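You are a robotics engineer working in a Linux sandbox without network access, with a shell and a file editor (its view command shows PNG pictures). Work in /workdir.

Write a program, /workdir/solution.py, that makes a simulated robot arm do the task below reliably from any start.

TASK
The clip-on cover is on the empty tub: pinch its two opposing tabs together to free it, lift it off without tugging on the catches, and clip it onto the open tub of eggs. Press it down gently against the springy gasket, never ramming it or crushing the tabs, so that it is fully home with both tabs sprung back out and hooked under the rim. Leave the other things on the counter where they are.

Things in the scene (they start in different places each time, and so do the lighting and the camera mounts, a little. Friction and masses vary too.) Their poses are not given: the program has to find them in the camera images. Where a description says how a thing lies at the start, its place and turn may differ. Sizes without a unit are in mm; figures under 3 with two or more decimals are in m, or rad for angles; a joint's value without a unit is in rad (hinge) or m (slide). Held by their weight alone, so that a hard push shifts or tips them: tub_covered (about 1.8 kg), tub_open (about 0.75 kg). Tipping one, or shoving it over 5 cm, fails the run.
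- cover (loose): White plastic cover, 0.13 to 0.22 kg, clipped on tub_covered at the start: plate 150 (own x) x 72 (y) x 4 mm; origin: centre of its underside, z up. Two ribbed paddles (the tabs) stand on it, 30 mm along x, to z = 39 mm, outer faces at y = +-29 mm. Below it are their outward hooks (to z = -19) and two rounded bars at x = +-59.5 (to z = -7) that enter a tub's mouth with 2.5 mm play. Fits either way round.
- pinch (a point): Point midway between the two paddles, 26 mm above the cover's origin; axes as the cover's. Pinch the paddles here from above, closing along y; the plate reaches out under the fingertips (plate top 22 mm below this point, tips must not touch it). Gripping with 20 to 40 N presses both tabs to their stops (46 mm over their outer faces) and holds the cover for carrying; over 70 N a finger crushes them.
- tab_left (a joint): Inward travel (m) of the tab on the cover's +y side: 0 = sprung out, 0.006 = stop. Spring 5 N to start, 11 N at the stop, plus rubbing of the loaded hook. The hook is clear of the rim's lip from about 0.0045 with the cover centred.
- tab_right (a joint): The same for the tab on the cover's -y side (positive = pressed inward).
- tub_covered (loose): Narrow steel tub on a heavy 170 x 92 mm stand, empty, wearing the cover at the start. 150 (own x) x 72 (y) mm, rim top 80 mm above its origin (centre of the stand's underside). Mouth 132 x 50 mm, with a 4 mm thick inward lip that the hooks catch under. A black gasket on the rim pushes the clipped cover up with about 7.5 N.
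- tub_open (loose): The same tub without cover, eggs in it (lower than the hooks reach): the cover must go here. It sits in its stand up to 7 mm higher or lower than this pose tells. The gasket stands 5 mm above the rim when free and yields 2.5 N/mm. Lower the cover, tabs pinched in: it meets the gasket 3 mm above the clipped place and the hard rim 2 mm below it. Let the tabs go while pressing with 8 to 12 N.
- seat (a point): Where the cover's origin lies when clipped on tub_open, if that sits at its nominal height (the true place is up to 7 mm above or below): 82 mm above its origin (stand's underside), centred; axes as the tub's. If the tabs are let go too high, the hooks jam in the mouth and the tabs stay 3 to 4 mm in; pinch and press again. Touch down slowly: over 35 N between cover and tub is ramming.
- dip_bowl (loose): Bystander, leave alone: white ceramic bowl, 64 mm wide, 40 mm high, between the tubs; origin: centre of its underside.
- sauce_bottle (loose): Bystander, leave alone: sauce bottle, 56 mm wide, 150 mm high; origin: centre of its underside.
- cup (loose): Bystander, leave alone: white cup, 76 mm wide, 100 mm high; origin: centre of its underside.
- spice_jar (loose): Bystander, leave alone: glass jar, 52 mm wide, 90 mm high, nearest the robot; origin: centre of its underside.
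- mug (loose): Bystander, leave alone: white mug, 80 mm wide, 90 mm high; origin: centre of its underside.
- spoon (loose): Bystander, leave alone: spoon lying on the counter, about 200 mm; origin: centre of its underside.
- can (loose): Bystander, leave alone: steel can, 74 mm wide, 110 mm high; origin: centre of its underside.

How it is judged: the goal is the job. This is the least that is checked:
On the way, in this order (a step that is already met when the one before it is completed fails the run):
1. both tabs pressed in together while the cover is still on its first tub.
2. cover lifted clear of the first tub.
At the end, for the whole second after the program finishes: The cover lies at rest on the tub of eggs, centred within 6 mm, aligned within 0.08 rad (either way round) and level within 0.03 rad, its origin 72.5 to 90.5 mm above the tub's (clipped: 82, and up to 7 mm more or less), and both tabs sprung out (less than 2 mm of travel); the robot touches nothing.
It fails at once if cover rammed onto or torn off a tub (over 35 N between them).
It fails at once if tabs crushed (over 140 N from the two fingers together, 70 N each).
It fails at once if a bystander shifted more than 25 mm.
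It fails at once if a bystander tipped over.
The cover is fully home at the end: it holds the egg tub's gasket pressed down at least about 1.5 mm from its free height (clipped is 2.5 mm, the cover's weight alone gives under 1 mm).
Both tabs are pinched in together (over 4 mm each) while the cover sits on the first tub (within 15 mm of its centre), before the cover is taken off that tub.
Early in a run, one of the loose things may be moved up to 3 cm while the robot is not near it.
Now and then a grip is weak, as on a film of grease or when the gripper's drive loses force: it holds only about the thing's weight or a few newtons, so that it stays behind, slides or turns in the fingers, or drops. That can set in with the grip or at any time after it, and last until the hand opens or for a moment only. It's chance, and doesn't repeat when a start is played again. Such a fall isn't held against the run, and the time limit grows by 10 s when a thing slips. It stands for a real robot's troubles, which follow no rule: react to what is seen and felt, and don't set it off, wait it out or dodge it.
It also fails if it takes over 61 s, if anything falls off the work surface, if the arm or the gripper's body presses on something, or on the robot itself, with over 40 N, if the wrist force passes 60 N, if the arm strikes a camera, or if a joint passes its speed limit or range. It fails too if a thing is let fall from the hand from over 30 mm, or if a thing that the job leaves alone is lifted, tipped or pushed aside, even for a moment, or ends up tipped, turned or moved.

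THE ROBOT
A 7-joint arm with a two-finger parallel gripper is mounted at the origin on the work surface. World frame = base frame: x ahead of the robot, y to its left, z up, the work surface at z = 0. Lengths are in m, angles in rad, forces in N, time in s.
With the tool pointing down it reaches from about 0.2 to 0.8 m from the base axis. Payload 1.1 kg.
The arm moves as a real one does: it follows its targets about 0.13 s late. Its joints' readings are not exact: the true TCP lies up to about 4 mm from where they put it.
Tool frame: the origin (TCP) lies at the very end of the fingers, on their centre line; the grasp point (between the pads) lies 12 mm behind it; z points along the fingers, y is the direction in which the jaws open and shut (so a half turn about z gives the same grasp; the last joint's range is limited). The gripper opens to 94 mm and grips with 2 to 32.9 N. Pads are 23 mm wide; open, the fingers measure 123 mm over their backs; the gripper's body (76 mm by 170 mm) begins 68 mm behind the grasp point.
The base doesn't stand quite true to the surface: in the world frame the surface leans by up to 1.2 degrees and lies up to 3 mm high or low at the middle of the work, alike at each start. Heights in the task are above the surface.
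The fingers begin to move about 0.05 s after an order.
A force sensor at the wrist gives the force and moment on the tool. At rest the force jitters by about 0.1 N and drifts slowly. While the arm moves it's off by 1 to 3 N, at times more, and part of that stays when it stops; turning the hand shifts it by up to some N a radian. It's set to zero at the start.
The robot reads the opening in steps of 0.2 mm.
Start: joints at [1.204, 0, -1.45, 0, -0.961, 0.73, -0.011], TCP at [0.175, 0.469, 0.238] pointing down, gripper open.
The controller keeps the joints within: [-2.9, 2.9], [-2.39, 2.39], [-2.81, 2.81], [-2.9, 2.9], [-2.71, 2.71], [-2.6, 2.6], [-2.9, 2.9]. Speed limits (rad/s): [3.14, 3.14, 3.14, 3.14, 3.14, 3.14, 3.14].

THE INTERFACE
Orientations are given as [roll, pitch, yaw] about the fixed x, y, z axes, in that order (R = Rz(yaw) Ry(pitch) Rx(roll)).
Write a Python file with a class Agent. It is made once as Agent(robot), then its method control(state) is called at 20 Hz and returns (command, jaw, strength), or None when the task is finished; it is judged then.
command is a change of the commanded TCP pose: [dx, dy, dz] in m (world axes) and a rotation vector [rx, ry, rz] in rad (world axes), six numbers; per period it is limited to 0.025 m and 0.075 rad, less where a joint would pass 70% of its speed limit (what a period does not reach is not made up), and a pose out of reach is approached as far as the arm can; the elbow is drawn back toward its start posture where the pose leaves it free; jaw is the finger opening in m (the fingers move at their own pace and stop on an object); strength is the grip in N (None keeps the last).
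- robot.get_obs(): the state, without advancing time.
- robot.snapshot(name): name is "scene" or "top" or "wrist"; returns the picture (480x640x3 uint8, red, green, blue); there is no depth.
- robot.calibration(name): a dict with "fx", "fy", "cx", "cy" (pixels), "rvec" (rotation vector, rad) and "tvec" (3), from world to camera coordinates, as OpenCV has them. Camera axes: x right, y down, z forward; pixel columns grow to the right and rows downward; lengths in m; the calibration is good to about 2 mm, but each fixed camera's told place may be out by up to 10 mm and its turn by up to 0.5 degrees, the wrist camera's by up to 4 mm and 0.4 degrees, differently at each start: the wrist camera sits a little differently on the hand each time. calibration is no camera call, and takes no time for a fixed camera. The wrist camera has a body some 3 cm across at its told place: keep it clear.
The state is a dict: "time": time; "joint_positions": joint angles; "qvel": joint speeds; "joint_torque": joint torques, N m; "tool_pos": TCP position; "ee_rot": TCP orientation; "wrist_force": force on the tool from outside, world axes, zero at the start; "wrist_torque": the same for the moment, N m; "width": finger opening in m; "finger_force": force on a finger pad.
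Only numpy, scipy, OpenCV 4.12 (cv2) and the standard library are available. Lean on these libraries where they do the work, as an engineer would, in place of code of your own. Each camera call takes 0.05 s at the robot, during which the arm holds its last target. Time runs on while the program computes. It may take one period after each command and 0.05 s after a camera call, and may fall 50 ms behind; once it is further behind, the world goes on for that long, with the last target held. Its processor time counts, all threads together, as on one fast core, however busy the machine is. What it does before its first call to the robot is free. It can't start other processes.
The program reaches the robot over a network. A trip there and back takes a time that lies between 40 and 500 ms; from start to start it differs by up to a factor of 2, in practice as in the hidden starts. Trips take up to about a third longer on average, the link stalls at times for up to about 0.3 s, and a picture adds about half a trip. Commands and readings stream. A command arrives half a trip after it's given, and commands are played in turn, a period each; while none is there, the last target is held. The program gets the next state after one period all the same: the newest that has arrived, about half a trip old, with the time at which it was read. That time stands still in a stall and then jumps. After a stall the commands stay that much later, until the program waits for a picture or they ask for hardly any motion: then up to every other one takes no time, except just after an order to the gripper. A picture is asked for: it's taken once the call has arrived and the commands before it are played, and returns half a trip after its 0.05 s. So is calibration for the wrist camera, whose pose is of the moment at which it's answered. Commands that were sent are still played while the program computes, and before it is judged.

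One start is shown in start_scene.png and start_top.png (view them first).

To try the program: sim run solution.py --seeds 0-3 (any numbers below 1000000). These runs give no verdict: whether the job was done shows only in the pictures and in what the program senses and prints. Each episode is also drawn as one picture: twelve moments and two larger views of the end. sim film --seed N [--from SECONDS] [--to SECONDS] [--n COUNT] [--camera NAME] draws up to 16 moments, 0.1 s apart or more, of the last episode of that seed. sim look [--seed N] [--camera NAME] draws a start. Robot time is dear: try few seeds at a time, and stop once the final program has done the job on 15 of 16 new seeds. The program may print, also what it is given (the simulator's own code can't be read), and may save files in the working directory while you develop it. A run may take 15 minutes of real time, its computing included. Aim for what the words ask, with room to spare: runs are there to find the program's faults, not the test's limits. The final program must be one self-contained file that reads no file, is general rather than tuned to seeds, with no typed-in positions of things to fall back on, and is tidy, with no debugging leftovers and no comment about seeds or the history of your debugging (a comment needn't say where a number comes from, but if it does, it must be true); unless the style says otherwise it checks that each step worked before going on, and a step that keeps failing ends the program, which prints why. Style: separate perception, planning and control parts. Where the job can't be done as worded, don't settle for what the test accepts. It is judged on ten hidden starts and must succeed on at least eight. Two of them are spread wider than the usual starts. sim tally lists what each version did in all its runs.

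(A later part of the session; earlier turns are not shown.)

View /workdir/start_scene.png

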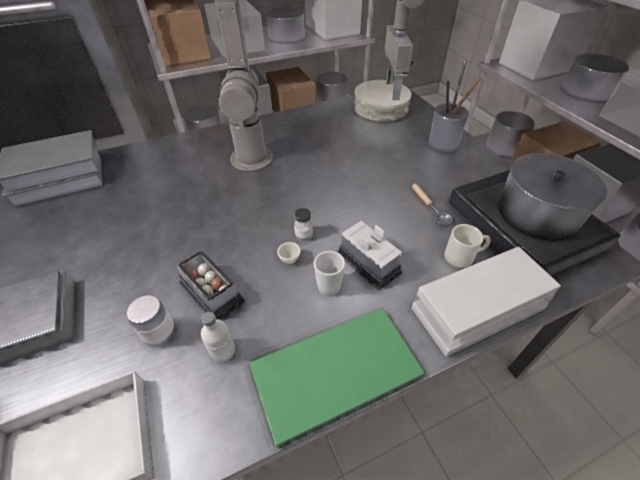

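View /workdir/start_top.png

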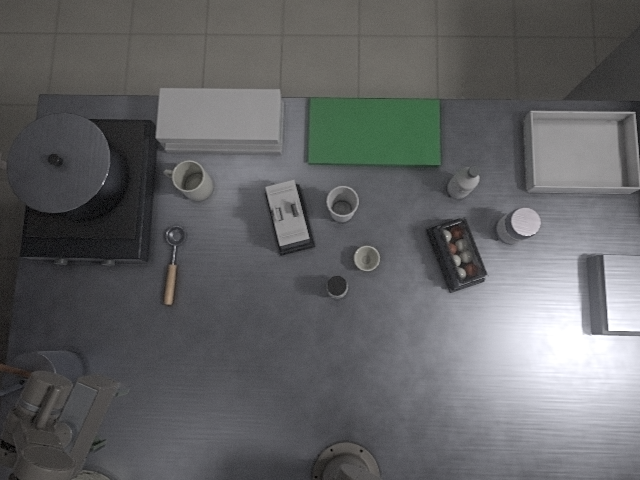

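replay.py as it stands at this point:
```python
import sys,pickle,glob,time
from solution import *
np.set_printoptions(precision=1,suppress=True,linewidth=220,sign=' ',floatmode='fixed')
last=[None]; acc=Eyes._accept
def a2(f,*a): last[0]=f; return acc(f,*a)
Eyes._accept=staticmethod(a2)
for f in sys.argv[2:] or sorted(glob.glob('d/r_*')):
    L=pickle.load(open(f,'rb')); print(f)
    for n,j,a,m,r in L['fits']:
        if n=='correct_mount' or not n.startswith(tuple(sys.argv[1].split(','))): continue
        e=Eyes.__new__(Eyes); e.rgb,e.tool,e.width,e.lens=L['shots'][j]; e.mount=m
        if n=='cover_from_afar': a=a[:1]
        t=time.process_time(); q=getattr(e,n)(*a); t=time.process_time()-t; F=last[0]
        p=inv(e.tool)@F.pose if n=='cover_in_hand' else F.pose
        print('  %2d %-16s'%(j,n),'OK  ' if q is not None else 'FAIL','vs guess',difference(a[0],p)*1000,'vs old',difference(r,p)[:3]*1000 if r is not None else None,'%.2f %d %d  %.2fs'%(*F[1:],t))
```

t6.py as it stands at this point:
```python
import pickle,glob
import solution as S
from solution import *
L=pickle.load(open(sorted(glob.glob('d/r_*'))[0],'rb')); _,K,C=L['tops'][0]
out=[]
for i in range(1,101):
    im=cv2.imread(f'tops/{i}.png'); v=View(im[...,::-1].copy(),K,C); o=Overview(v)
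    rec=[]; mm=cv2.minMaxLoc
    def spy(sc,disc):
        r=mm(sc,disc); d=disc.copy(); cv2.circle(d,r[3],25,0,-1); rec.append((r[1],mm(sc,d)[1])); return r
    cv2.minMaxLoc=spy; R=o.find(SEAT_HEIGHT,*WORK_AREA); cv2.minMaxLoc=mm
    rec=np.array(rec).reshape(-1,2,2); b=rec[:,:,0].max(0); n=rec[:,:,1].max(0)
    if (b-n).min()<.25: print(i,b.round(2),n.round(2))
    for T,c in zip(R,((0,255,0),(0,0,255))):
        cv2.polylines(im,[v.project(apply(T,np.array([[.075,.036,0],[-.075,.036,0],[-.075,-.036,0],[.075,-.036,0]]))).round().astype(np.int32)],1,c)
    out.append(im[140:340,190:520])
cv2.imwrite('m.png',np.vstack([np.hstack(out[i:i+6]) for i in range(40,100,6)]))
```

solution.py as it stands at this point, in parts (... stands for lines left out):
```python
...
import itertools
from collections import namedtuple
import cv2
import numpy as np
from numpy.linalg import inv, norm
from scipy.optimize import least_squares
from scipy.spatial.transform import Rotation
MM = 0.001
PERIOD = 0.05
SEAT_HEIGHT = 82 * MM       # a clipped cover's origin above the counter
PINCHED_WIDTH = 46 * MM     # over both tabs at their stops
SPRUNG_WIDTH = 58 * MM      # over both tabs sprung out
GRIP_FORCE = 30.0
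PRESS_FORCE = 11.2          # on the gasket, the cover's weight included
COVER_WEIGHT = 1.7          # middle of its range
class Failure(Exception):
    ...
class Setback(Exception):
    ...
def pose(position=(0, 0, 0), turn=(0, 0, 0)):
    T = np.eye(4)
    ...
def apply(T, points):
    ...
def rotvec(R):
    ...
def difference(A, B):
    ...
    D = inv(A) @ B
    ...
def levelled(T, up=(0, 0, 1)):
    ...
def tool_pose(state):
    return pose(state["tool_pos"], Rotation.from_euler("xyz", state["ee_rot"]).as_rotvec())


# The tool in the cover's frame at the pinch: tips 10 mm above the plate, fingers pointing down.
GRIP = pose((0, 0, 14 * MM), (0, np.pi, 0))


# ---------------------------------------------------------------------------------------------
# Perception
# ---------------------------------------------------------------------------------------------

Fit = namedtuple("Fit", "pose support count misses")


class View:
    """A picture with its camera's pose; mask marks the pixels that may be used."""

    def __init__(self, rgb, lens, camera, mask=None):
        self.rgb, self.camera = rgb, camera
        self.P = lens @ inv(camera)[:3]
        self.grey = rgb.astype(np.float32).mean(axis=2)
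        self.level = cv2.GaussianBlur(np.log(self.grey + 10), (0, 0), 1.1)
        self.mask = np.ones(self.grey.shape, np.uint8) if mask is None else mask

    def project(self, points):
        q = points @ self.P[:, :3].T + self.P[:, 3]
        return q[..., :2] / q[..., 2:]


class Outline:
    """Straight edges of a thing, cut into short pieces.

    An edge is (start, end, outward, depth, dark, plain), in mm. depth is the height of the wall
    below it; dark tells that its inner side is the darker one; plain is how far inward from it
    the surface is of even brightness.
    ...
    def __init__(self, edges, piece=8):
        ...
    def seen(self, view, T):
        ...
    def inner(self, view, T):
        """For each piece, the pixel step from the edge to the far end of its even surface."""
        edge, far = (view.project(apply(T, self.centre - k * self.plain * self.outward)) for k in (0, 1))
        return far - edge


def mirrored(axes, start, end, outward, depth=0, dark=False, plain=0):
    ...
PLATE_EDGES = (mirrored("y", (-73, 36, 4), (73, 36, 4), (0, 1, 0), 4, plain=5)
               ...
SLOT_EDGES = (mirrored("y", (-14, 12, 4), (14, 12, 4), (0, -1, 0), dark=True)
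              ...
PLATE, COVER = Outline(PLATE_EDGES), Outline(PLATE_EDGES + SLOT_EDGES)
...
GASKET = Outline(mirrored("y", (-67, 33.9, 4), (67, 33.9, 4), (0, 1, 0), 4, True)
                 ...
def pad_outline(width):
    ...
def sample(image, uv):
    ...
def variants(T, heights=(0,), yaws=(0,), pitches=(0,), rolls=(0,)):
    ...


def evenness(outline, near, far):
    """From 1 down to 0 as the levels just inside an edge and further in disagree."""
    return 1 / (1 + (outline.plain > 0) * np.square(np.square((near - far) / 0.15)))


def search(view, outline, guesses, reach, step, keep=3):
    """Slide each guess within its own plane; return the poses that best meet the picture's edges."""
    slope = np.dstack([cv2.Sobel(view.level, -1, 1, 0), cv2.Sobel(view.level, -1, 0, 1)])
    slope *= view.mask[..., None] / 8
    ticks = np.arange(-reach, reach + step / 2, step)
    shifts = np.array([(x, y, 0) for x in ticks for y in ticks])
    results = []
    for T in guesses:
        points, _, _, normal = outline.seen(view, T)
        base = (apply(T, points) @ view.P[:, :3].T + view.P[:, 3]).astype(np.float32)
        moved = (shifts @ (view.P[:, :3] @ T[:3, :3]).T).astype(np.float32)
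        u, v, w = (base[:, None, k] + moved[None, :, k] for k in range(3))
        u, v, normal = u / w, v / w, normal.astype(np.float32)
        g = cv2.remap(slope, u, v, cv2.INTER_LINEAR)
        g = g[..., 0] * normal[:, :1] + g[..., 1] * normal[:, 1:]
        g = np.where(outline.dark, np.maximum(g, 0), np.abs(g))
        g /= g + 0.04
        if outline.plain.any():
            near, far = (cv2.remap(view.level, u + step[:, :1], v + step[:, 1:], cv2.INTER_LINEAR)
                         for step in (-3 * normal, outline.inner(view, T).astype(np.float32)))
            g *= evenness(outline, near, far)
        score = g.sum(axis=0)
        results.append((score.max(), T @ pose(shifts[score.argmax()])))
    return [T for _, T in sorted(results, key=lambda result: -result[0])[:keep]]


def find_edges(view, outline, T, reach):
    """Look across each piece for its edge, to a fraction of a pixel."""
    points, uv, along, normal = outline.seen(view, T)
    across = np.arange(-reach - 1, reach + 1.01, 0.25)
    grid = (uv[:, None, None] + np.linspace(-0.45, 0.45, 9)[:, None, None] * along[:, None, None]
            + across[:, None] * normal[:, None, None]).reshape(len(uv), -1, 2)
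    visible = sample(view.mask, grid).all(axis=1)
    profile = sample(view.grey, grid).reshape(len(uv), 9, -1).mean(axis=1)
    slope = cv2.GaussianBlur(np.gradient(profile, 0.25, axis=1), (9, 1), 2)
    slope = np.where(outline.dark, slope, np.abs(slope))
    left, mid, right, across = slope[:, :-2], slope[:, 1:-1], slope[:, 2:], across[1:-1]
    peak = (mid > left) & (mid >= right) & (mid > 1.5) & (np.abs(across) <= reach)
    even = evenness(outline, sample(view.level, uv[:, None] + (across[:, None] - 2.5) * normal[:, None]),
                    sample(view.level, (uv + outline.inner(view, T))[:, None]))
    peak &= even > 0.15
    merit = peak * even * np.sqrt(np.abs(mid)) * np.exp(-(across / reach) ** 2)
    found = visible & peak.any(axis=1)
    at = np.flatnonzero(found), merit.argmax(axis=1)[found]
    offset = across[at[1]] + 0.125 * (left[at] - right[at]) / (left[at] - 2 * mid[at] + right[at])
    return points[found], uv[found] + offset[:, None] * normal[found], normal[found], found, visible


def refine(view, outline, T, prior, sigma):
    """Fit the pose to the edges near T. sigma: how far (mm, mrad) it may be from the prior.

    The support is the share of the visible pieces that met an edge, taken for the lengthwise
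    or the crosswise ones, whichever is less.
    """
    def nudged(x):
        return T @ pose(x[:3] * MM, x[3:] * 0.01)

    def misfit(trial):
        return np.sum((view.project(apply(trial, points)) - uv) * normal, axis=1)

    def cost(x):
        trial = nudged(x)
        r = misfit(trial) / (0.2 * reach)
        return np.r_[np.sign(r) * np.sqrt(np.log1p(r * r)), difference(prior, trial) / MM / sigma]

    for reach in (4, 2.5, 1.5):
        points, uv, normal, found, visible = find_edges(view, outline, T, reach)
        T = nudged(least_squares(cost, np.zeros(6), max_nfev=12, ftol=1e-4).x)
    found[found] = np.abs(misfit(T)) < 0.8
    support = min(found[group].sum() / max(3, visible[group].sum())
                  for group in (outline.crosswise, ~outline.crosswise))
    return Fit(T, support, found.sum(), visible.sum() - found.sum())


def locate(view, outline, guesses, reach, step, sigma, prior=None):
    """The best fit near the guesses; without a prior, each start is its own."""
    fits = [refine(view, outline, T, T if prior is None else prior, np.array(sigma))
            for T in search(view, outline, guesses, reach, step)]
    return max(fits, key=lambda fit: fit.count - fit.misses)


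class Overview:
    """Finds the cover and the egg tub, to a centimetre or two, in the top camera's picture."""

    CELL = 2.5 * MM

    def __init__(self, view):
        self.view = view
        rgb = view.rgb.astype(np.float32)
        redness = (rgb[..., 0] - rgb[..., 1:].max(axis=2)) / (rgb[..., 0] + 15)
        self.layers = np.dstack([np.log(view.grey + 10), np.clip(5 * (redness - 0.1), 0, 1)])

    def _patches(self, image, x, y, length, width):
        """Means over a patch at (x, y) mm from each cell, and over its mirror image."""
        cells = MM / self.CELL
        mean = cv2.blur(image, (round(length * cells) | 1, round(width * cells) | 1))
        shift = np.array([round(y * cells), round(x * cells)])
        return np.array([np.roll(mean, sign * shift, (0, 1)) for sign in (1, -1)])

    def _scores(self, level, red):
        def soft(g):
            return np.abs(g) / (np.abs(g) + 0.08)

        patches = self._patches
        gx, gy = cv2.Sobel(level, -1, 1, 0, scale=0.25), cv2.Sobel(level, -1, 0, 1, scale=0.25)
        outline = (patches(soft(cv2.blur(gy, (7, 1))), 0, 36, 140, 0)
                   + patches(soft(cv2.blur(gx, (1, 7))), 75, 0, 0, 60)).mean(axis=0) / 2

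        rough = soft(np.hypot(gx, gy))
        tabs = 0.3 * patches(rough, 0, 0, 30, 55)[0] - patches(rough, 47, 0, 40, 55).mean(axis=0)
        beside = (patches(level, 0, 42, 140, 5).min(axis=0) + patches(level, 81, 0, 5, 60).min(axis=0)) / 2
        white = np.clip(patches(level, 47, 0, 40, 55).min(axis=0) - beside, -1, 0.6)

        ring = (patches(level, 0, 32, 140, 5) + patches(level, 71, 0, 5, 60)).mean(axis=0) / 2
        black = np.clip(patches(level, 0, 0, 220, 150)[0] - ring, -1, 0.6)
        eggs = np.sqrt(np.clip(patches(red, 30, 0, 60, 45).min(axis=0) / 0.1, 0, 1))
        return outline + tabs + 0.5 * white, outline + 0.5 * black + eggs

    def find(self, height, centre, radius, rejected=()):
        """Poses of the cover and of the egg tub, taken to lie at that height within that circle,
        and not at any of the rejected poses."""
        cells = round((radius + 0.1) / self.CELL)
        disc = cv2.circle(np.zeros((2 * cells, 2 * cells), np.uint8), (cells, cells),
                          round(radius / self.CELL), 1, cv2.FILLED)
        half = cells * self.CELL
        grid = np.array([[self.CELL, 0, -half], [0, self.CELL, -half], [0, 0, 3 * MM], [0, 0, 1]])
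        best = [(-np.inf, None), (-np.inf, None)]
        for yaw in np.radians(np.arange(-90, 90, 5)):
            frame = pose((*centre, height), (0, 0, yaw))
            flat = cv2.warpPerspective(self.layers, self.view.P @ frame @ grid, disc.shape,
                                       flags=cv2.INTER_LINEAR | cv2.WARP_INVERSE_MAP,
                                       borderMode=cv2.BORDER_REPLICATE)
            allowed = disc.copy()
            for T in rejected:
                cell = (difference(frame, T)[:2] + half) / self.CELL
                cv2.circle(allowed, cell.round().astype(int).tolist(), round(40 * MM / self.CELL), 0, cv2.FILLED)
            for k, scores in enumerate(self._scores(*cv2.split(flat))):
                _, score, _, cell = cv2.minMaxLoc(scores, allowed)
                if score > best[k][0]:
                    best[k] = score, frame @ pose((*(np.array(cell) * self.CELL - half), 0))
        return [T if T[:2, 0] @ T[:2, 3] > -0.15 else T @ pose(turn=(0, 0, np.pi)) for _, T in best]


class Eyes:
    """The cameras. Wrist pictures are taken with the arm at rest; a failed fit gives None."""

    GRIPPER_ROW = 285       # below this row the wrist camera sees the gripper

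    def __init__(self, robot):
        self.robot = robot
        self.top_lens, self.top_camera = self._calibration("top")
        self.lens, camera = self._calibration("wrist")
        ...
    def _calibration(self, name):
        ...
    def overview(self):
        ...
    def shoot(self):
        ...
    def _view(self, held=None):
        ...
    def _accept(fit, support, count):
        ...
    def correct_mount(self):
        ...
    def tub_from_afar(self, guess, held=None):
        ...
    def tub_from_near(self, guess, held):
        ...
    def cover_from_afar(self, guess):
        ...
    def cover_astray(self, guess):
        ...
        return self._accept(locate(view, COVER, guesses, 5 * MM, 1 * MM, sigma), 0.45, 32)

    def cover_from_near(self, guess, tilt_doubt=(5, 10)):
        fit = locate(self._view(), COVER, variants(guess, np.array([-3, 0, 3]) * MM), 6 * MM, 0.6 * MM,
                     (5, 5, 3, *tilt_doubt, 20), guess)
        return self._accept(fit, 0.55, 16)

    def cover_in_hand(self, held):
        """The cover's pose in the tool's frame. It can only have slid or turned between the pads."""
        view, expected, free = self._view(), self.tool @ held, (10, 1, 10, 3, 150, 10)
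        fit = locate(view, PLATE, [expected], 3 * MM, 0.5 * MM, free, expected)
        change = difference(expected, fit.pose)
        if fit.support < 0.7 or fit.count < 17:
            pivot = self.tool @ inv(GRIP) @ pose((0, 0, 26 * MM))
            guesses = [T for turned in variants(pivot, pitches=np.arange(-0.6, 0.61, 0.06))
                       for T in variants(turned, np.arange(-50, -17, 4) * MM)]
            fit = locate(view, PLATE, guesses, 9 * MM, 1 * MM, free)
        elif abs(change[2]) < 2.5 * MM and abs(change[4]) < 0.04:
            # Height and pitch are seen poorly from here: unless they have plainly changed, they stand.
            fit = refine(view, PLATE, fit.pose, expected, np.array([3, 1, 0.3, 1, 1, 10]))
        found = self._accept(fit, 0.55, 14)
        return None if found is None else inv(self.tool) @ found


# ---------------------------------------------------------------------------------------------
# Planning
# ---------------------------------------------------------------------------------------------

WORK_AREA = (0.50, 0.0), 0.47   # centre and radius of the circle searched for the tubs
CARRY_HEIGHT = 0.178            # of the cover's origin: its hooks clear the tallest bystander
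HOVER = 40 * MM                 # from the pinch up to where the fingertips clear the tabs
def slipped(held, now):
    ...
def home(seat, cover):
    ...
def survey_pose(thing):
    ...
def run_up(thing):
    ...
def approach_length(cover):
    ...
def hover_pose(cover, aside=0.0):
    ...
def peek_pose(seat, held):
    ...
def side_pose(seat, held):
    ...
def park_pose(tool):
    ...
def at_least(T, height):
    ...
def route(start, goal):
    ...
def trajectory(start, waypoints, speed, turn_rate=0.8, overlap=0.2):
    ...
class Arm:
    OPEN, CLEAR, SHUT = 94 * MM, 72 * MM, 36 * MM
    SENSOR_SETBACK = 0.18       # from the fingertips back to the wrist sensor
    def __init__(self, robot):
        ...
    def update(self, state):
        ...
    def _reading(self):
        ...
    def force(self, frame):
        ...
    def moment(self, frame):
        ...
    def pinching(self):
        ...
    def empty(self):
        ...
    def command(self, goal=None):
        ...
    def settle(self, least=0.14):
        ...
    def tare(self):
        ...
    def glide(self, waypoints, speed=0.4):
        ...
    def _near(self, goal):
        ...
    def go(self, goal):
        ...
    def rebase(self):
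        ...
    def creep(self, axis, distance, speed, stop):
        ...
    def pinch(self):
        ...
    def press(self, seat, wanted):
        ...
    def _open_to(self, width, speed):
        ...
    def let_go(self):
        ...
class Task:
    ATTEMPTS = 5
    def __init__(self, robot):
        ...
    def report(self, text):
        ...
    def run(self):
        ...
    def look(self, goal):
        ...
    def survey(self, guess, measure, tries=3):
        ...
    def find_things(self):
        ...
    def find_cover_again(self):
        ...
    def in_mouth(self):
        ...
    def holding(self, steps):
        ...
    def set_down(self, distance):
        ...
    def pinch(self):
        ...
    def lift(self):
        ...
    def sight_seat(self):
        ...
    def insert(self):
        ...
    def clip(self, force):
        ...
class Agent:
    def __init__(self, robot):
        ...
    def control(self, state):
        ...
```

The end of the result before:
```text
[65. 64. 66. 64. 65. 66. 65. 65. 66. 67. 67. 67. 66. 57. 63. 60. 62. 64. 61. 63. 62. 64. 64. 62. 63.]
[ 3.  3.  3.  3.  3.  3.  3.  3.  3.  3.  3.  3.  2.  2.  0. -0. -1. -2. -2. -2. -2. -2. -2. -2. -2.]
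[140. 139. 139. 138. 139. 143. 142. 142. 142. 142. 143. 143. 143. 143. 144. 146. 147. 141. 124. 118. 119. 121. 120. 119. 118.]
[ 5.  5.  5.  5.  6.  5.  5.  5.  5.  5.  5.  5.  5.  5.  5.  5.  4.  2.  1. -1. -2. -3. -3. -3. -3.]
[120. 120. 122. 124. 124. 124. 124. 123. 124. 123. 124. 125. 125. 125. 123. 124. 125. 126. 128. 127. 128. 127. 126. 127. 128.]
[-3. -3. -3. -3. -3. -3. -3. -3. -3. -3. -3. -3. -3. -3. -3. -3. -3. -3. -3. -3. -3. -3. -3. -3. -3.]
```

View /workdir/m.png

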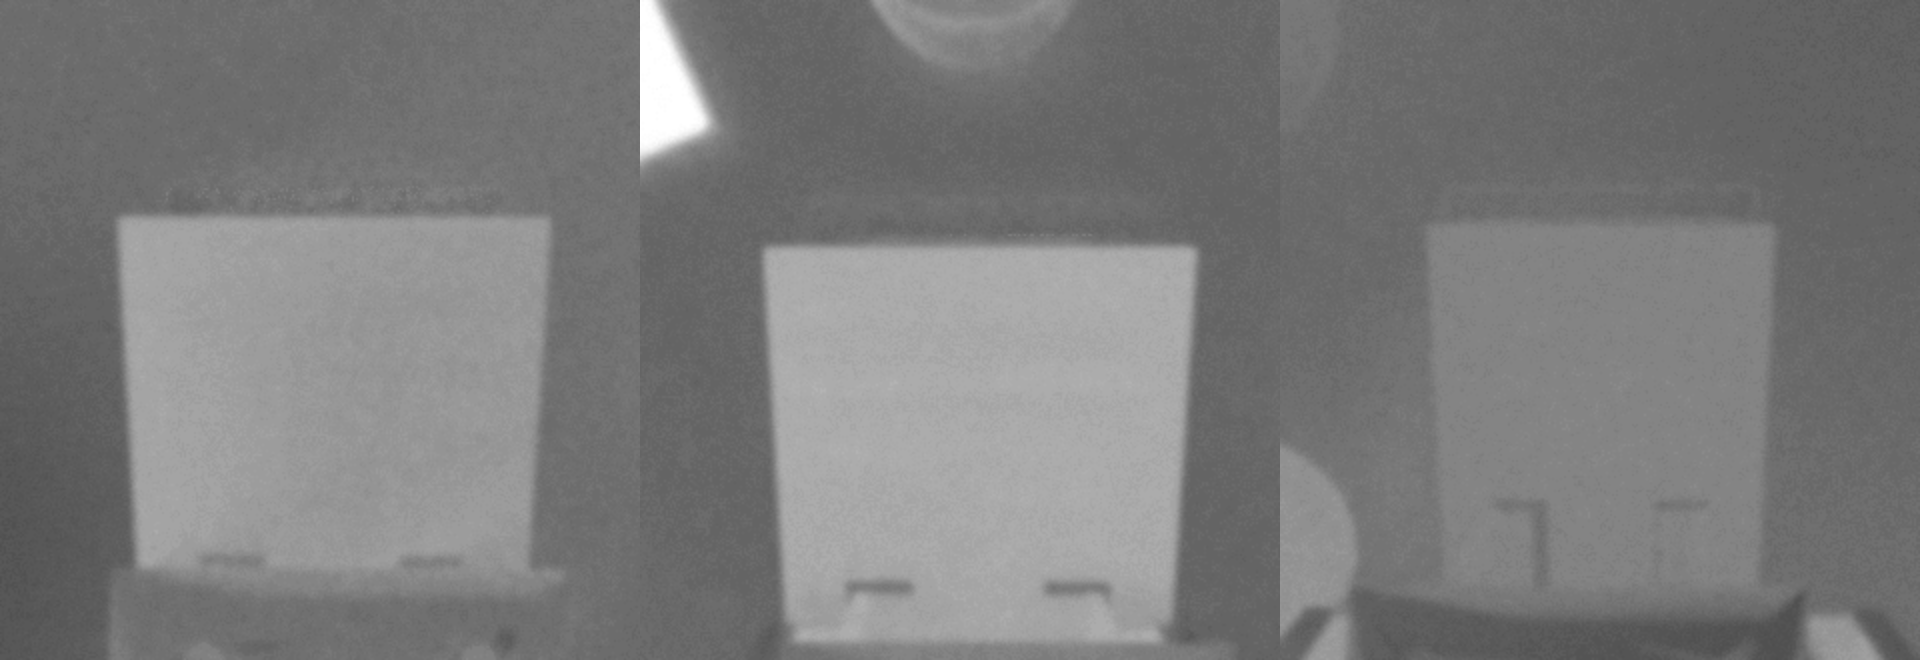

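```bash
cd /workdir; python3 - <<'E'
s=open('solution.py').read()
def rep(a,b,n=1):
    global s
    assert s.count(a)==n,(a,s.count(a)); s=s.replace(a,b)
rep('''    """A picture with its camera's pose; mask marks the pixels that may be used."""
''','''    """A picture with its camera's pose; mask marks the pixels that may be used.

    The white plastic is warmer in tint than steel, which sets it off even where both are as bright.
    """
''')
rep('''        self.level = cv2''','''        self.warmth = 1.5 * (self.grey - rgb[..., 2])
        self.level = cv2''')
rep('''    below it; dark tells that its inner side is the darker one; plain is how far inward from it
    the surface is of even brightness.''','''    below it; dark tells that its inner side is the darker one; plain is how far inward from it
    there is evenly bright white plastic.''')
a=s.index("def search("); b=s.index("def refine(")
s=s[:a]+'''def search(view, outline, guesses, reach, step, keep=3):
    """Slide each guess along its own x and y; return the poses that best meet the picture's edges."""
    def gradient(image):
        return np.dstack([cv2.Sobel(image, -1, 1, 0), cv2.Sobel(image, -1, 0, 1)]) * view.mask[..., None] / 8

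    def at(image, offset=np.zeros((1, 2), np.float32)):
        return cv2.remap(image, u + offset[:, :1], v + offset[:, 1:], cv2.INTER_LINEAR)

    def outward(slope):
        slope = at(slope)
        return slope[..., 0] * normal[:, :1] + slope[..., 1] * normal[:, 1:]

    level_slope, warmth_slope = gradient(view.level), gradient(cv2.GaussianBlur(view.warmth, (0, 0), 1))
    xs, ys = (np.arange(-r, r + step / 2, step) for r in np.broadcast_to(reach, 2))
    shifts = np.array(list(itertools.product(xs, ys, [0])))
    results = []
    for T in guesses:
        points, _, _, normal = outline.seen(view, T)
        base = (apply(T, points) @ view.P[:, :3].T + view.P[:, 3]).astype(np.float32)
        moved = (shifts @ (view.P[:, :3] @ T[:3, :3]).T).astype(np.float32)
        u, v, w = (base[:, None, k] + moved[None, :, k] for k in range(3))
        u, v, normal = u / w, v / w, normal.astype(np.float32)
        g = outward(level_slope)
        g = np.where(outline.dark, np.maximum(g, 0), np.abs(g))
        g /= g + 0.04
        if outline.plain.any():
            g *= evenness(outline, at(view.level, -3 * normal), at(view.level, outline.inner(view, T)))
            cooling = np.maximum(-outward(warmth_slope), 0) * (outline.plain > 0)
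            g += cooling / (cooling + 0.6)
        score = g.sum(axis=0)
        results.append((score.max(), T @ pose(shifts[score.argmax()])))
    return [T for _, T in sorted(results, key=lambda result: -result[0])[:keep]]


def find_edges(view, outline, T, reach):
    """Look across each piece for its edge, to a fraction of a pixel."""
    def slope_of(image):
        profile = sample(image, grid).reshape(len(uv), 9, -1).mean(axis=1)
        return cv2.GaussianBlur(np.gradient(profile, 0.25, axis=1), (9, 1), 2)

    points, uv, along, normal = outline.seen(view, T)
    across = np.arange(-reach - 1, reach + 1.01, 0.25)
    grid = (uv[:, None, None] + np.linspace(-0.45, 0.45, 9)[:, None, None] * along[:, None, None]
            + across[:, None] * normal[:, None, None]).reshape(len(uv), -1, 2)
    visible = sample(view.mask, grid).all(axis=1)
    slope = slope_of(view.grey)
    slope = np.where(outline.dark, slope, np.abs(slope))
    slope += 6 * np.maximum(-slope_of(view.warmth), 0) * (outline.plain > 0)
    left, mid, right, across = slope[:, :-2], slope[:, 1:-1], slope[:, 2:], across[1:-1]
    even = evenness(outline, sample(view.level, uv[:, None] + (across[:, None] - 2.5) * normal[:, None]),
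                    sample(view.level, (uv + outline.inner(view, T))[:, None]))
    peak = (mid > left) & (mid >= right) & (mid > 1.8) & (np.abs(across) <= reach) & (even > 0.1)
    merit = peak * even * np.abs(mid) ** 0.7 * np.exp(-(across / reach) ** 2)
    found = visible & peak.any(axis=1)
    at = np.flatnonzero(found), merit.argmax(axis=1)[found]
    offset = across[at[1]] + 0.125 * (left[at] - right[at]) / (left[at] - 2 * mid[at] + right[at])
    return points[found], uv[found] + offset[:, None] * normal[found], normal[found], found, visible


'''+s[b:]
rep("        return far - edge","        return (far - edge).astype(np.float32)")
a=s.index("    def cover_in_hand"); b=s.index("# -----",a)
s=s[:a]+'''    def cover_in_hand(self, held):
        """The cover's pose in the tool's frame. It can only have slid or turned between the pads.

        Height and pitch are seen poorly from here, so they stand unless they have plainly changed.
        """
        view, expected = self._view(), self.tool @ held
        fit = locate(view, PLATE, [expected], (3 * MM, 2 * MM), 0.5 * MM, (3, 1, 0.3, 1, 1, 10), expected)
        if fit.misses > 4:
            pivot = self.tool @ inv(GRIP) @ pose((0, held[1, 3], 26 * MM))
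            guesses = [T for turned in variants(pivot, pitches=np.arange(-0.6, 0.61, 0.06))
                       for T in variants(turned, np.arange(-53, -17, 3) * MM)]
            moved = locate(view, PLATE, guesses, (10 * MM, 0), 0.7 * MM, (10, 0.5, 5, 3, 60, 10))
            if moved.misses <= fit.misses - 4:
                fit = moved
        found = self._accept(fit, 0.55, 14)
        return None if found is None else inv(self.tool) @ found


'''+s[b:]
rep("GRIPPER_ROW = 285 ","GRIPPER_ROW = 280 ")
rep("np.clip(5 * (redness - 0.1), 0, 1)])","np.clip(5 * (redness - 0.1), 0, 1), view.warmth])")
rep("def _scores(self, level, red):","def _scores(self, level, red, warmth):")
rep('''
        ring = ''','''        around = patches(warmth, 0, 48, 140, 5).max(axis=0)
        white += 0.6 * np.clip((patches(warmth, 47, 0, 40, 55).min(axis=0) - around) / 3, 0, 1)

        ring = ''')
open('solution.py','w').write(s)
E
OMP_NUM_THREADS=1 python3 replay.py cover,tub > rp.txt; grep -c OK rp.txt; grep FAIL rp.txt; echo; awk '/OK/{ if ($(NF-3)<0.8) print}' rp.txt; echo; grep in_hand rp.txt | cut -c1-130; python3 t6.py
```

```text
221
   4 tub_from_near    FAIL vs guess [-31.7   1.1  49.9  -0.1  -2.9   5.7] vs old None 0.88 21 1  0.08s
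   4 tub_from_near    FAIL vs guess [-31.5  10.5  49.5   0.8  -2.9  -4.8] vs old None 0.88 19 1  0.09s
   3 cover_in_hand    FAIL vs guess [-0.1  0.3 -0.1  0.0 -0.0 -5.4] vs old [  1.0   5.5  25.0] 0.50 18 4  0.03s
  10 tub_from_near    FAIL vs guess [-31.8 -10.5  49.7  -2.0  -2.3   1.4] vs old None 0.79 18 4  0.08s
   4 tub_from_near    FAIL vs guess [ 2.5 -2.6 -2.1 -0.0  0.0  1.1] vs old None 0.42 13 9  0.07s
   4 tub_from_near    FAIL vs guess [ 0.1 -3.2 -0.7 -0.0  0.0  0.5] vs old None 0.50 11 9  0.07s
   4 tub_from_near    FAIL vs guess [-0.0 -0.2 -1.0  0.0  0.0 -0.0] vs old None 0.00 2 18  0.07s

   3 cover_in_hand    OK   vs guess [-2.0 -0.0  0.2 -0.0 -0.1 -3.2] vs old [-9.4  0.1  0.7] 0.62 17 3  0.04s
   1 tub_from_afar    OK   vs guess [-0.2  0.1 -1.0 -0.0 -1.0 -0.3] vs old [-0.0  0.0 -1.0] 0.75 84 6  0.24s
   5 cover_from_near  OK   vs guess [ 0.5 -0.0 -2.0 -0.6  6.2  3.3] vs old [ 0.1 -0.1  0.2] 0.70 25 3  0.07s
   0 tub_from_afar    OK   vs guess [-6.7 -3.4 -2.7  0.2 -1.2 -4.4] vs old [ 0.0 -0.0 -1.1] 0.50 78 12  0.23s
   3 cover_from_near  OK   vs guess [-0.2  1.0 -0.7  0.2  4.5  4.9] vs old [-0.1 -0.1 -0.1] 0.70 25 3  0.08s
   5 cover_in_hand    OK   vs guess [ 0.6  1.7 -0.2  0.0  0.1  0.9] vs old [-0.0 -0.1 -0.1] 0.75 17 3  0.03s
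   9 cover_in_hand    OK   vs guess [-0.0 -0.1 -0.6  0.0  0.4  0.7] vs old [ 0.0 -0.0 -0.1] 0.75 16 4  0.03s
   0 tub_from_afar    OK   vs guess [ 45.6 -23.4   3.0   0.0  -0.1  12.7] vs old [-0.0  0.0 -1.0] 0.67 67 4  0.22s
   8 cover_astray     OK   vs guess [-1.3 -2.8 -1.6 -6.3  6.3  0.0] vs old [ 0.0 -0.0  0.1] 0.75 59 5  1.12s
   0 tub_from_afar    OK   vs guess [ -2.0 -12.1   0.1  -0.3  -1.1 -62.4] vs old [ 0.0 -0.0  0.0] 0.75 81 9  0.22s
   9 cover_in_hand    OK   vs guess [ 0.2 -0.3  0.1 -0.0  0.0 -0.4] vs old [-0.0 -0.1  0.1] 0.71 17 5  0.17s
  10 cover_in_hand    OK   vs guess [-0.0 -0.2 -0.2  0.0  0.2  0.9] vs old [ 0.0  0.0  0.0] 0.79 18 4  0.03s
  12 cover_in_hand    OK   vs guess [-0.0  0.0  0.0 -0.0  0.1 -0.3] vs old [ 0.0  0.0 -0.0] 0.79 19 3  0.03s
   0 tub_from_afar    OK   vs guess [ 21.8 -31.5   0.9  -0.7  -0.5  -3.7] vs old [-0.0 -0.0 -0.0] 0.79 77 13  0.21s
   2 cover_from_near  OK   vs guess [-0.1  1.3 -1.3  0.2  1.3  1.4] vs old [-0.0 -0.0 -0.1] 0.70 25 3  0.06s
   4 cover_in_hand    OK   vs guess [-0.0 -0.4 -0.5  0.0  0.2  1.7] vs old [-0.0 -0.0  0.1] 0.75 18 2  0.03s
   0 tub_from_afar    OK   vs guess [ 16.9 -15.9   4.1  -0.5  -0.4  -0.7] vs old [ 0.0  0.0  0.0] 0.75 84 6  0.23s
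   3 cover_in_hand    OK   vs guess [ 0.1 -0.3 -0.6  0.0  0.4  0.2] vs old [-0.0 -0.0  0.1] 0.75 18 2  0.03s
   0 tub_from_afar    OK   vs guess [24.3  4.7  3.0 -0.2 -0.7 35.4] vs old [ 0.0 -0.0 -1.0] 0.75 84 6  0.23s
   0 tub_from_afar    OK   vs guess [15.6 14.1  8.3  0.5 -0.6 17.8] vs old [-0.0 -0.0 -1.0] 0.75 84 6  0.22s

   3 cover_in_hand    OK   vs guess [-2.0 -0.0  0.2 -0.0 -0.1 -3.2] vs old [-9.4  0.1  0.7] 0.62 17 3  0.04s
   6 cover_in_hand    OK   vs guess [-1.1  0.1 -0.4  0.0  0.2 -1.3] vs old [ 0.0  0.0  0.0] 0.88 19 1  0.03s
   7 cover_in_hand    OK   vs guess [ 0.0  0.2 -0.3  0.0  0.1 -1.4] vs old [ 0.0 -0.0  0.0] 1.00 20 0  0.03s
   4 cover_in_hand    OK   vs guess [-0.1  0.0 -0.7  0.0  0.3  2.2] vs old [-0.0 -0.2 -0.0] 0.88 20 2  0.03s
   5 cover_in_hand    OK   vs guess [-0.7  0.2 -0.1  0.0  0.0 -2.9] vs old [ 0.0 -0.0  0.0] 1.00 22 0  0.03s
   9 cover_in_hand    OK   vs guess [-6.2  0.4  0.1 -0.0 10.2 -1.9] vs old [-8.6  0.2  0.4] 0.92 19 1  0.15s
  10 cover_in_hand    OK   vs guess [ -8.6   0.2  -0.7  -0.1 -10.5  -4.5] vs old [ 0.0 -0.0 -1.1] 1.00 20 0  0.14s
  14 cover_in_hand    OK   vs guess [ -4.4   0.1  -1.5  -0.1 -21.6   3.0] vs old [-2.1 -0.0 -1.0] 1.00 20 0  0.15s
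  15 cover_in_hand    OK   vs guess [-2.1  0.1 -0.1  0.0 -0.0 -1.0] vs old [-0.0  0.0  0.0] 1.00 20 0  0.03s
   3 cover_in_hand    OK   vs guess [-0.4  0.3 -0.4  0.0  0.1 -0.1] vs old [-0.0 -0.0  0.1] 1.00 20 0  0.02s
   4 cover_in_hand    OK   vs guess [-0.0 -0.2 -0.2  0.0  0.1 -0.2] vs old [-0.0 -0.0  0.1] 0.88 19 1  0.03s
   4 cover_in_hand    OK   vs guess [ 0.3  0.3 -0.3  0.0  0.2  1.5] vs old [-0.0 -0.0  0.0] 0.93 21 1  0.03s
   5 cover_in_hand    OK   vs guess [-0.1 -0.1 -0.4  0.0  0.1 -0.3] vs old [-0.0 -0.0 -0.0] 1.00 22 0  0.03s
   3 cover_in_hand    OK   vs guess [ 0.5 -0.3  0.1 -0.0 -0.1  2.0] vs old [ 0.0  0.0  0.0] 1.00 20 0  0.03s
   4 cover_in_hand    OK   vs guess [ 0.1  0.0  0.2 -0.0 -0.2 -1.0] vs old [ 0.0  0.0  0.1] 0.92 19 1  0.03s
   3 cover_in_hand    OK   vs guess [ 0.2 -0.2  0.0 -0.0  0.0 -1.0] vs old [ 0.0  0.0  0.0] 0.92 19 1  0.03s
   4 cover_in_hand    OK   vs guess [ 0.0  0.3 -0.5  0.0  0.3 -1.1] vs old [-0.0  0.0  0.1] 0.88 18 2  0.03s
   3 cover_in_hand    OK   vs guess [ 0.5 -0.2  0.2 -0.0 -0.1 -4.3] vs old [ 0.0 -0.0  0.1] 1.00 20 0  0.03s
   4 cover_in_hand    OK   vs guess [-0.1 -0.3  0.3 -0.0 -0.2  6.7] vs old [ 0.0  0.0  0.1] 0.92 19 1  0.03s
   4 cover_in_hand    OK   vs guess [ 0.0 -0.3  0.3  0.0 -0.2  3.0] vs old [-0.0  0.1  0.0] 0.83 18 2  0.03s
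   5 cover_in_hand    OK   vs guess [-0.0  0.3 -0.2  0.0  0.1 -1.1] vs old [ 0.0 -0.1  0.1] 1.00 20 0  0.02s
   3 cover_in_hand    OK   vs guess [ 0.1 -0.8 -0.4  0.0  0.3 -0.4] vs old [-0.0 -0.0  0.0] 0.88 20 2  0.03s
   6 cover_in_hand    OK   vs guess [-0.3  0.1 -0.5  0.0  0.2 -0.8] vs old [-0.0  0.0  0.0] 0.93 21 1  0.03s
   7 cover_in_hand    OK   vs guess [ 0.0 -0.1 -0.3  0.0  0.0  1.3] vs old [ 0.0  0.0  0.0] 1.00 22 0  0.03s
   4 cover_in_hand    OK   vs guess [-0.6  0.4 -0.2  0.0  0.2  2.3] vs old [ 0.0 -0.0 -0.1] 0.92 19 1  0.03s
   5 cover_in_hand    OK   vs guess [ 0.6  1.7 -0.2  0.0  0.1  0.9] vs old [-0.0 -0.1 -0.1] 0.75 17 3  0.03s
   8 cover_in_hand    OK   vs guess [-0.5  0.7 -0.4  0.0  0.2 -2.2] vs old [-0.0  0.1  0.1] 0.83 18 2  0.03s
   9 cover_in_hand    OK   vs guess [-0.0 -0.1 -0.6  0.0  0.4  0.7] vs old [ 0.0 -0.0 -0.1] 0.75 16 4  0.03s
   4 cover_in_hand    OK   vs guess [-0.2  0.1 -0.2  0.0  0.2 -2.4] vs old [ 0.0 -0.0  0.0] 1.00 20 0  0.03s
   5 cover_in_hand    OK   vs guess [ 0.2 -0.2 -0.1  0.0  0.0  2.2] vs old [ 0.0  0.0  0.0] 0.92 19 1  0.02s
   6 cover_in_hand    OK   vs guess [ 0.0 -0.0 -0.0  0.0 -0.0  0.4] vs old [-0.0  0.0  0.0] 0.92 19 1  0.02s
   3 cover_in_hand    OK   vs guess [ 0.1 -0.2 -0.2 -0.0  0.2 -2.2] vs old [ 0.0 -0.0  0.0] 1.00 22 0  0.03s
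   4 cover_in_hand    OK   vs guess [-0.1 -0.0  0.2  0.0 -0.0  4.5] vs old [ 0.0 -0.0  0.0] 0.88 21 1  0.03s
   6 cover_in_hand    OK   vs guess [-0.0 -0.0 -0.1 -0.0  0.2 -1.4] vs old [ 0.0 -0.0  0.0] 1.00 22 0  0.03s
   3 cover_in_hand    OK   vs guess [-0.3 -0.0 -0.0  0.0 -0.1 -0.3] vs old [ 0.0  0.2  3.2] 0.83 18 2  0.02s
   4 cover_in_hand    OK   vs guess [-0.3 -0.1  0.1 -0.0  0.1 -0.1] vs old [ 0.1 -0.3 -3.4] 0.83 18 2  0.03s
   3 cover_in_hand    OK   vs guess [ 0.4  0.6  0.0 -0.0 -0.1 -2.0] vs old [-0.0  0.1 -0.1] 0.83 17 3  0.03s
   4 cover_in_hand    OK   vs guess [-0.1 -0.2 -0.5  0.0  0.2  2.0] vs old [ 0.0  0.0  0.0] 0.92 19 1  0.03s
   3 cover_in_hand    OK   vs guess [ 0.2 -0.8 -0.1 -0.0  0.1  1.7] vs old [-0.0 -0.0  0.0] 1.00 20 0  0.03s
   4 cover_in_hand    OK   vs guess [-0.1  0.0 -0.2 -0.0  0.1 -4.7] vs old [-0.0  0.0  0.0] 0.88 19 1  0.03s
   6 cover_in_hand    OK   vs guess [-0.0 -0.0 -0.1 -0.0 -0.0  0.7] vs old [ 0.0  0.0  0.0] 0.88 19 1  0.03s
   3 cover_in_hand    OK   vs guess [ 0.8  0.1  0.2 -0.0 -0.1  2.6] vs old [ 0.0  0.0  0.0] 1.00 22 0  0.03s
   4 cover_in_hand    OK   vs guess [-0.7  0.2 -0.1  0.0  0.2 -4.3] vs old [-0.0 -0.1  0.1] 0.93 21 1  0.04s
   3 cover_in_hand    FAIL vs guess [-0.1  0.3 -0.1  0.0 -0.0 -5.4] vs old [  1.0   5.5  25.0] 0.50 18 4  0.03s
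   6 cover_in_hand    OK   vs guess [-0.1 -0.2 -0.5  0.0  0.3 -7.2] vs old [-1.6 -4.7 22.1] 0.93 21 1  0.03s
   9 cover_in_hand    OK   vs guess [ 0.2 -0.3  0.1 -0.0  0.0 -0.4] vs old [-0.0 -0.1  0.1] 0.71 17 5  0.17s
  10 cover_in_hand    OK   vs guess [-0.0 -0.2 -0.2  0.0  0.2  0.9] vs old [ 0.0  0.0  0.0] 0.79 18 4  0.03s
  12 cover_in_hand    OK   vs guess [-0.0  0.0  0.0 -0.0  0.1 -0.3] vs old [ 0.0  0.0 -0.0] 0.79 19 3  0.03s
   4 cover_in_hand    OK   vs guess [-0.6 -0.2 -0.4  0.0  0.2 -0.6] vs old [-0.0  0.0  0.0] 1.00 22 0  0.03s
   5 cover_in_hand    OK   vs guess [ 0.1  0.1  0.1 -0.0 -0.2 -1.0] vs old [ 0.0 -0.0  0.0] 0.93 21 1  0.02s
   3 cover_in_hand    OK   vs guess [-0.4  0.3  0.1 -0.0 -0.0  1.4] vs old [-0.0  0.0 -0.0] 1.00 20 0  0.02s
   4 cover_in_hand    OK   vs guess [-0.0 -0.4 -0.5  0.0  0.2  1.7] vs old [-0.0 -0.0  0.1] 0.75 18 2  0.03s
   6 cover_in_hand    OK   vs guess [-0.0  0.1 -0.3  0.0  0.1  0.4] vs old [ 0.0  0.0  0.1] 0.88 18 2  0.03s
   3 cover_in_hand    OK   vs guess [ 0.1 -0.3 -0.6  0.0  0.4  0.2] vs old [-0.0 -0.0  0.1] 0.75 18 2  0.03s
   4 cover_in_hand    OK   vs guess [-0.3  0.2  0.3 -0.0 -0.2 -0.7] vs old [-0.0  0.0  0.0] 1.00 20 0  0.02s
   4 cover_in_hand    OK   vs guess [-0.0 -0.3 -0.1  0.0  0.0  2.6] vs old [ 0.0 -0.1  1.0] 1.00 20 0  0.03s
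   5 cover_in_hand    OK   vs guess [-0.4  0.1  0.0 -0.0 -0.0 -6.0] vs old [ 0.0  0.1 -1.8] 0.92 19 1  0.03s
   3 cover_in_hand    OK   vs guess [-0.1 -0.0 -0.2  0.0  0.1  4.9] vs old [-0.0 -0.1 -0.0] 1.00 20 0  0.03s
   4 cover_in_hand    OK   vs guess [-0.2  0.1 -0.0  0.0 -0.0 -2.0] vs old [-0.0 -0.0  0.2] 0.92 19 1  0.02s
   3 cover_in_hand    OK   vs guess [ 0.3  0.4 -0.4  0.0  0.2 -0.4] vs old [-0.0 -0.0  0.0] 0.88 20 2  0.03s
   4 cover_in_hand    OK   vs guess [-0.3 -0.1 -0.1  0.0  0.0  1.1] vs old [-0.0 -0.0  0.0] 0.92 19 1  0.03s
   3 cover_in_hand    OK   vs guess [-0.1  0.6 -0.3  0.0  0.2  2.4] vs old [ 0.0 -0.1  0.3] 0.93 21 1  0.03s
   4 cover_in_hand    OK   vs guess [-0.5 -0.0  0.5 -0.0 -0.2 -4.5] vs old [ 0.0 -0.0 -0.0] 1.00 22 0  0.03s
   6 cover_in_hand    OK   vs guess [-0.0  0.0  0.1 -0.0 -0.1 -0.5] vs old [ 0.0 -0.0 -0.0] 0.88 20 2  0.03s
12 [1.11 2.09] [0.95 1.07]
49 [0.88 2.01] [0.64 1.48]
80 [0.98 2.15] [0.83 1.53]
```

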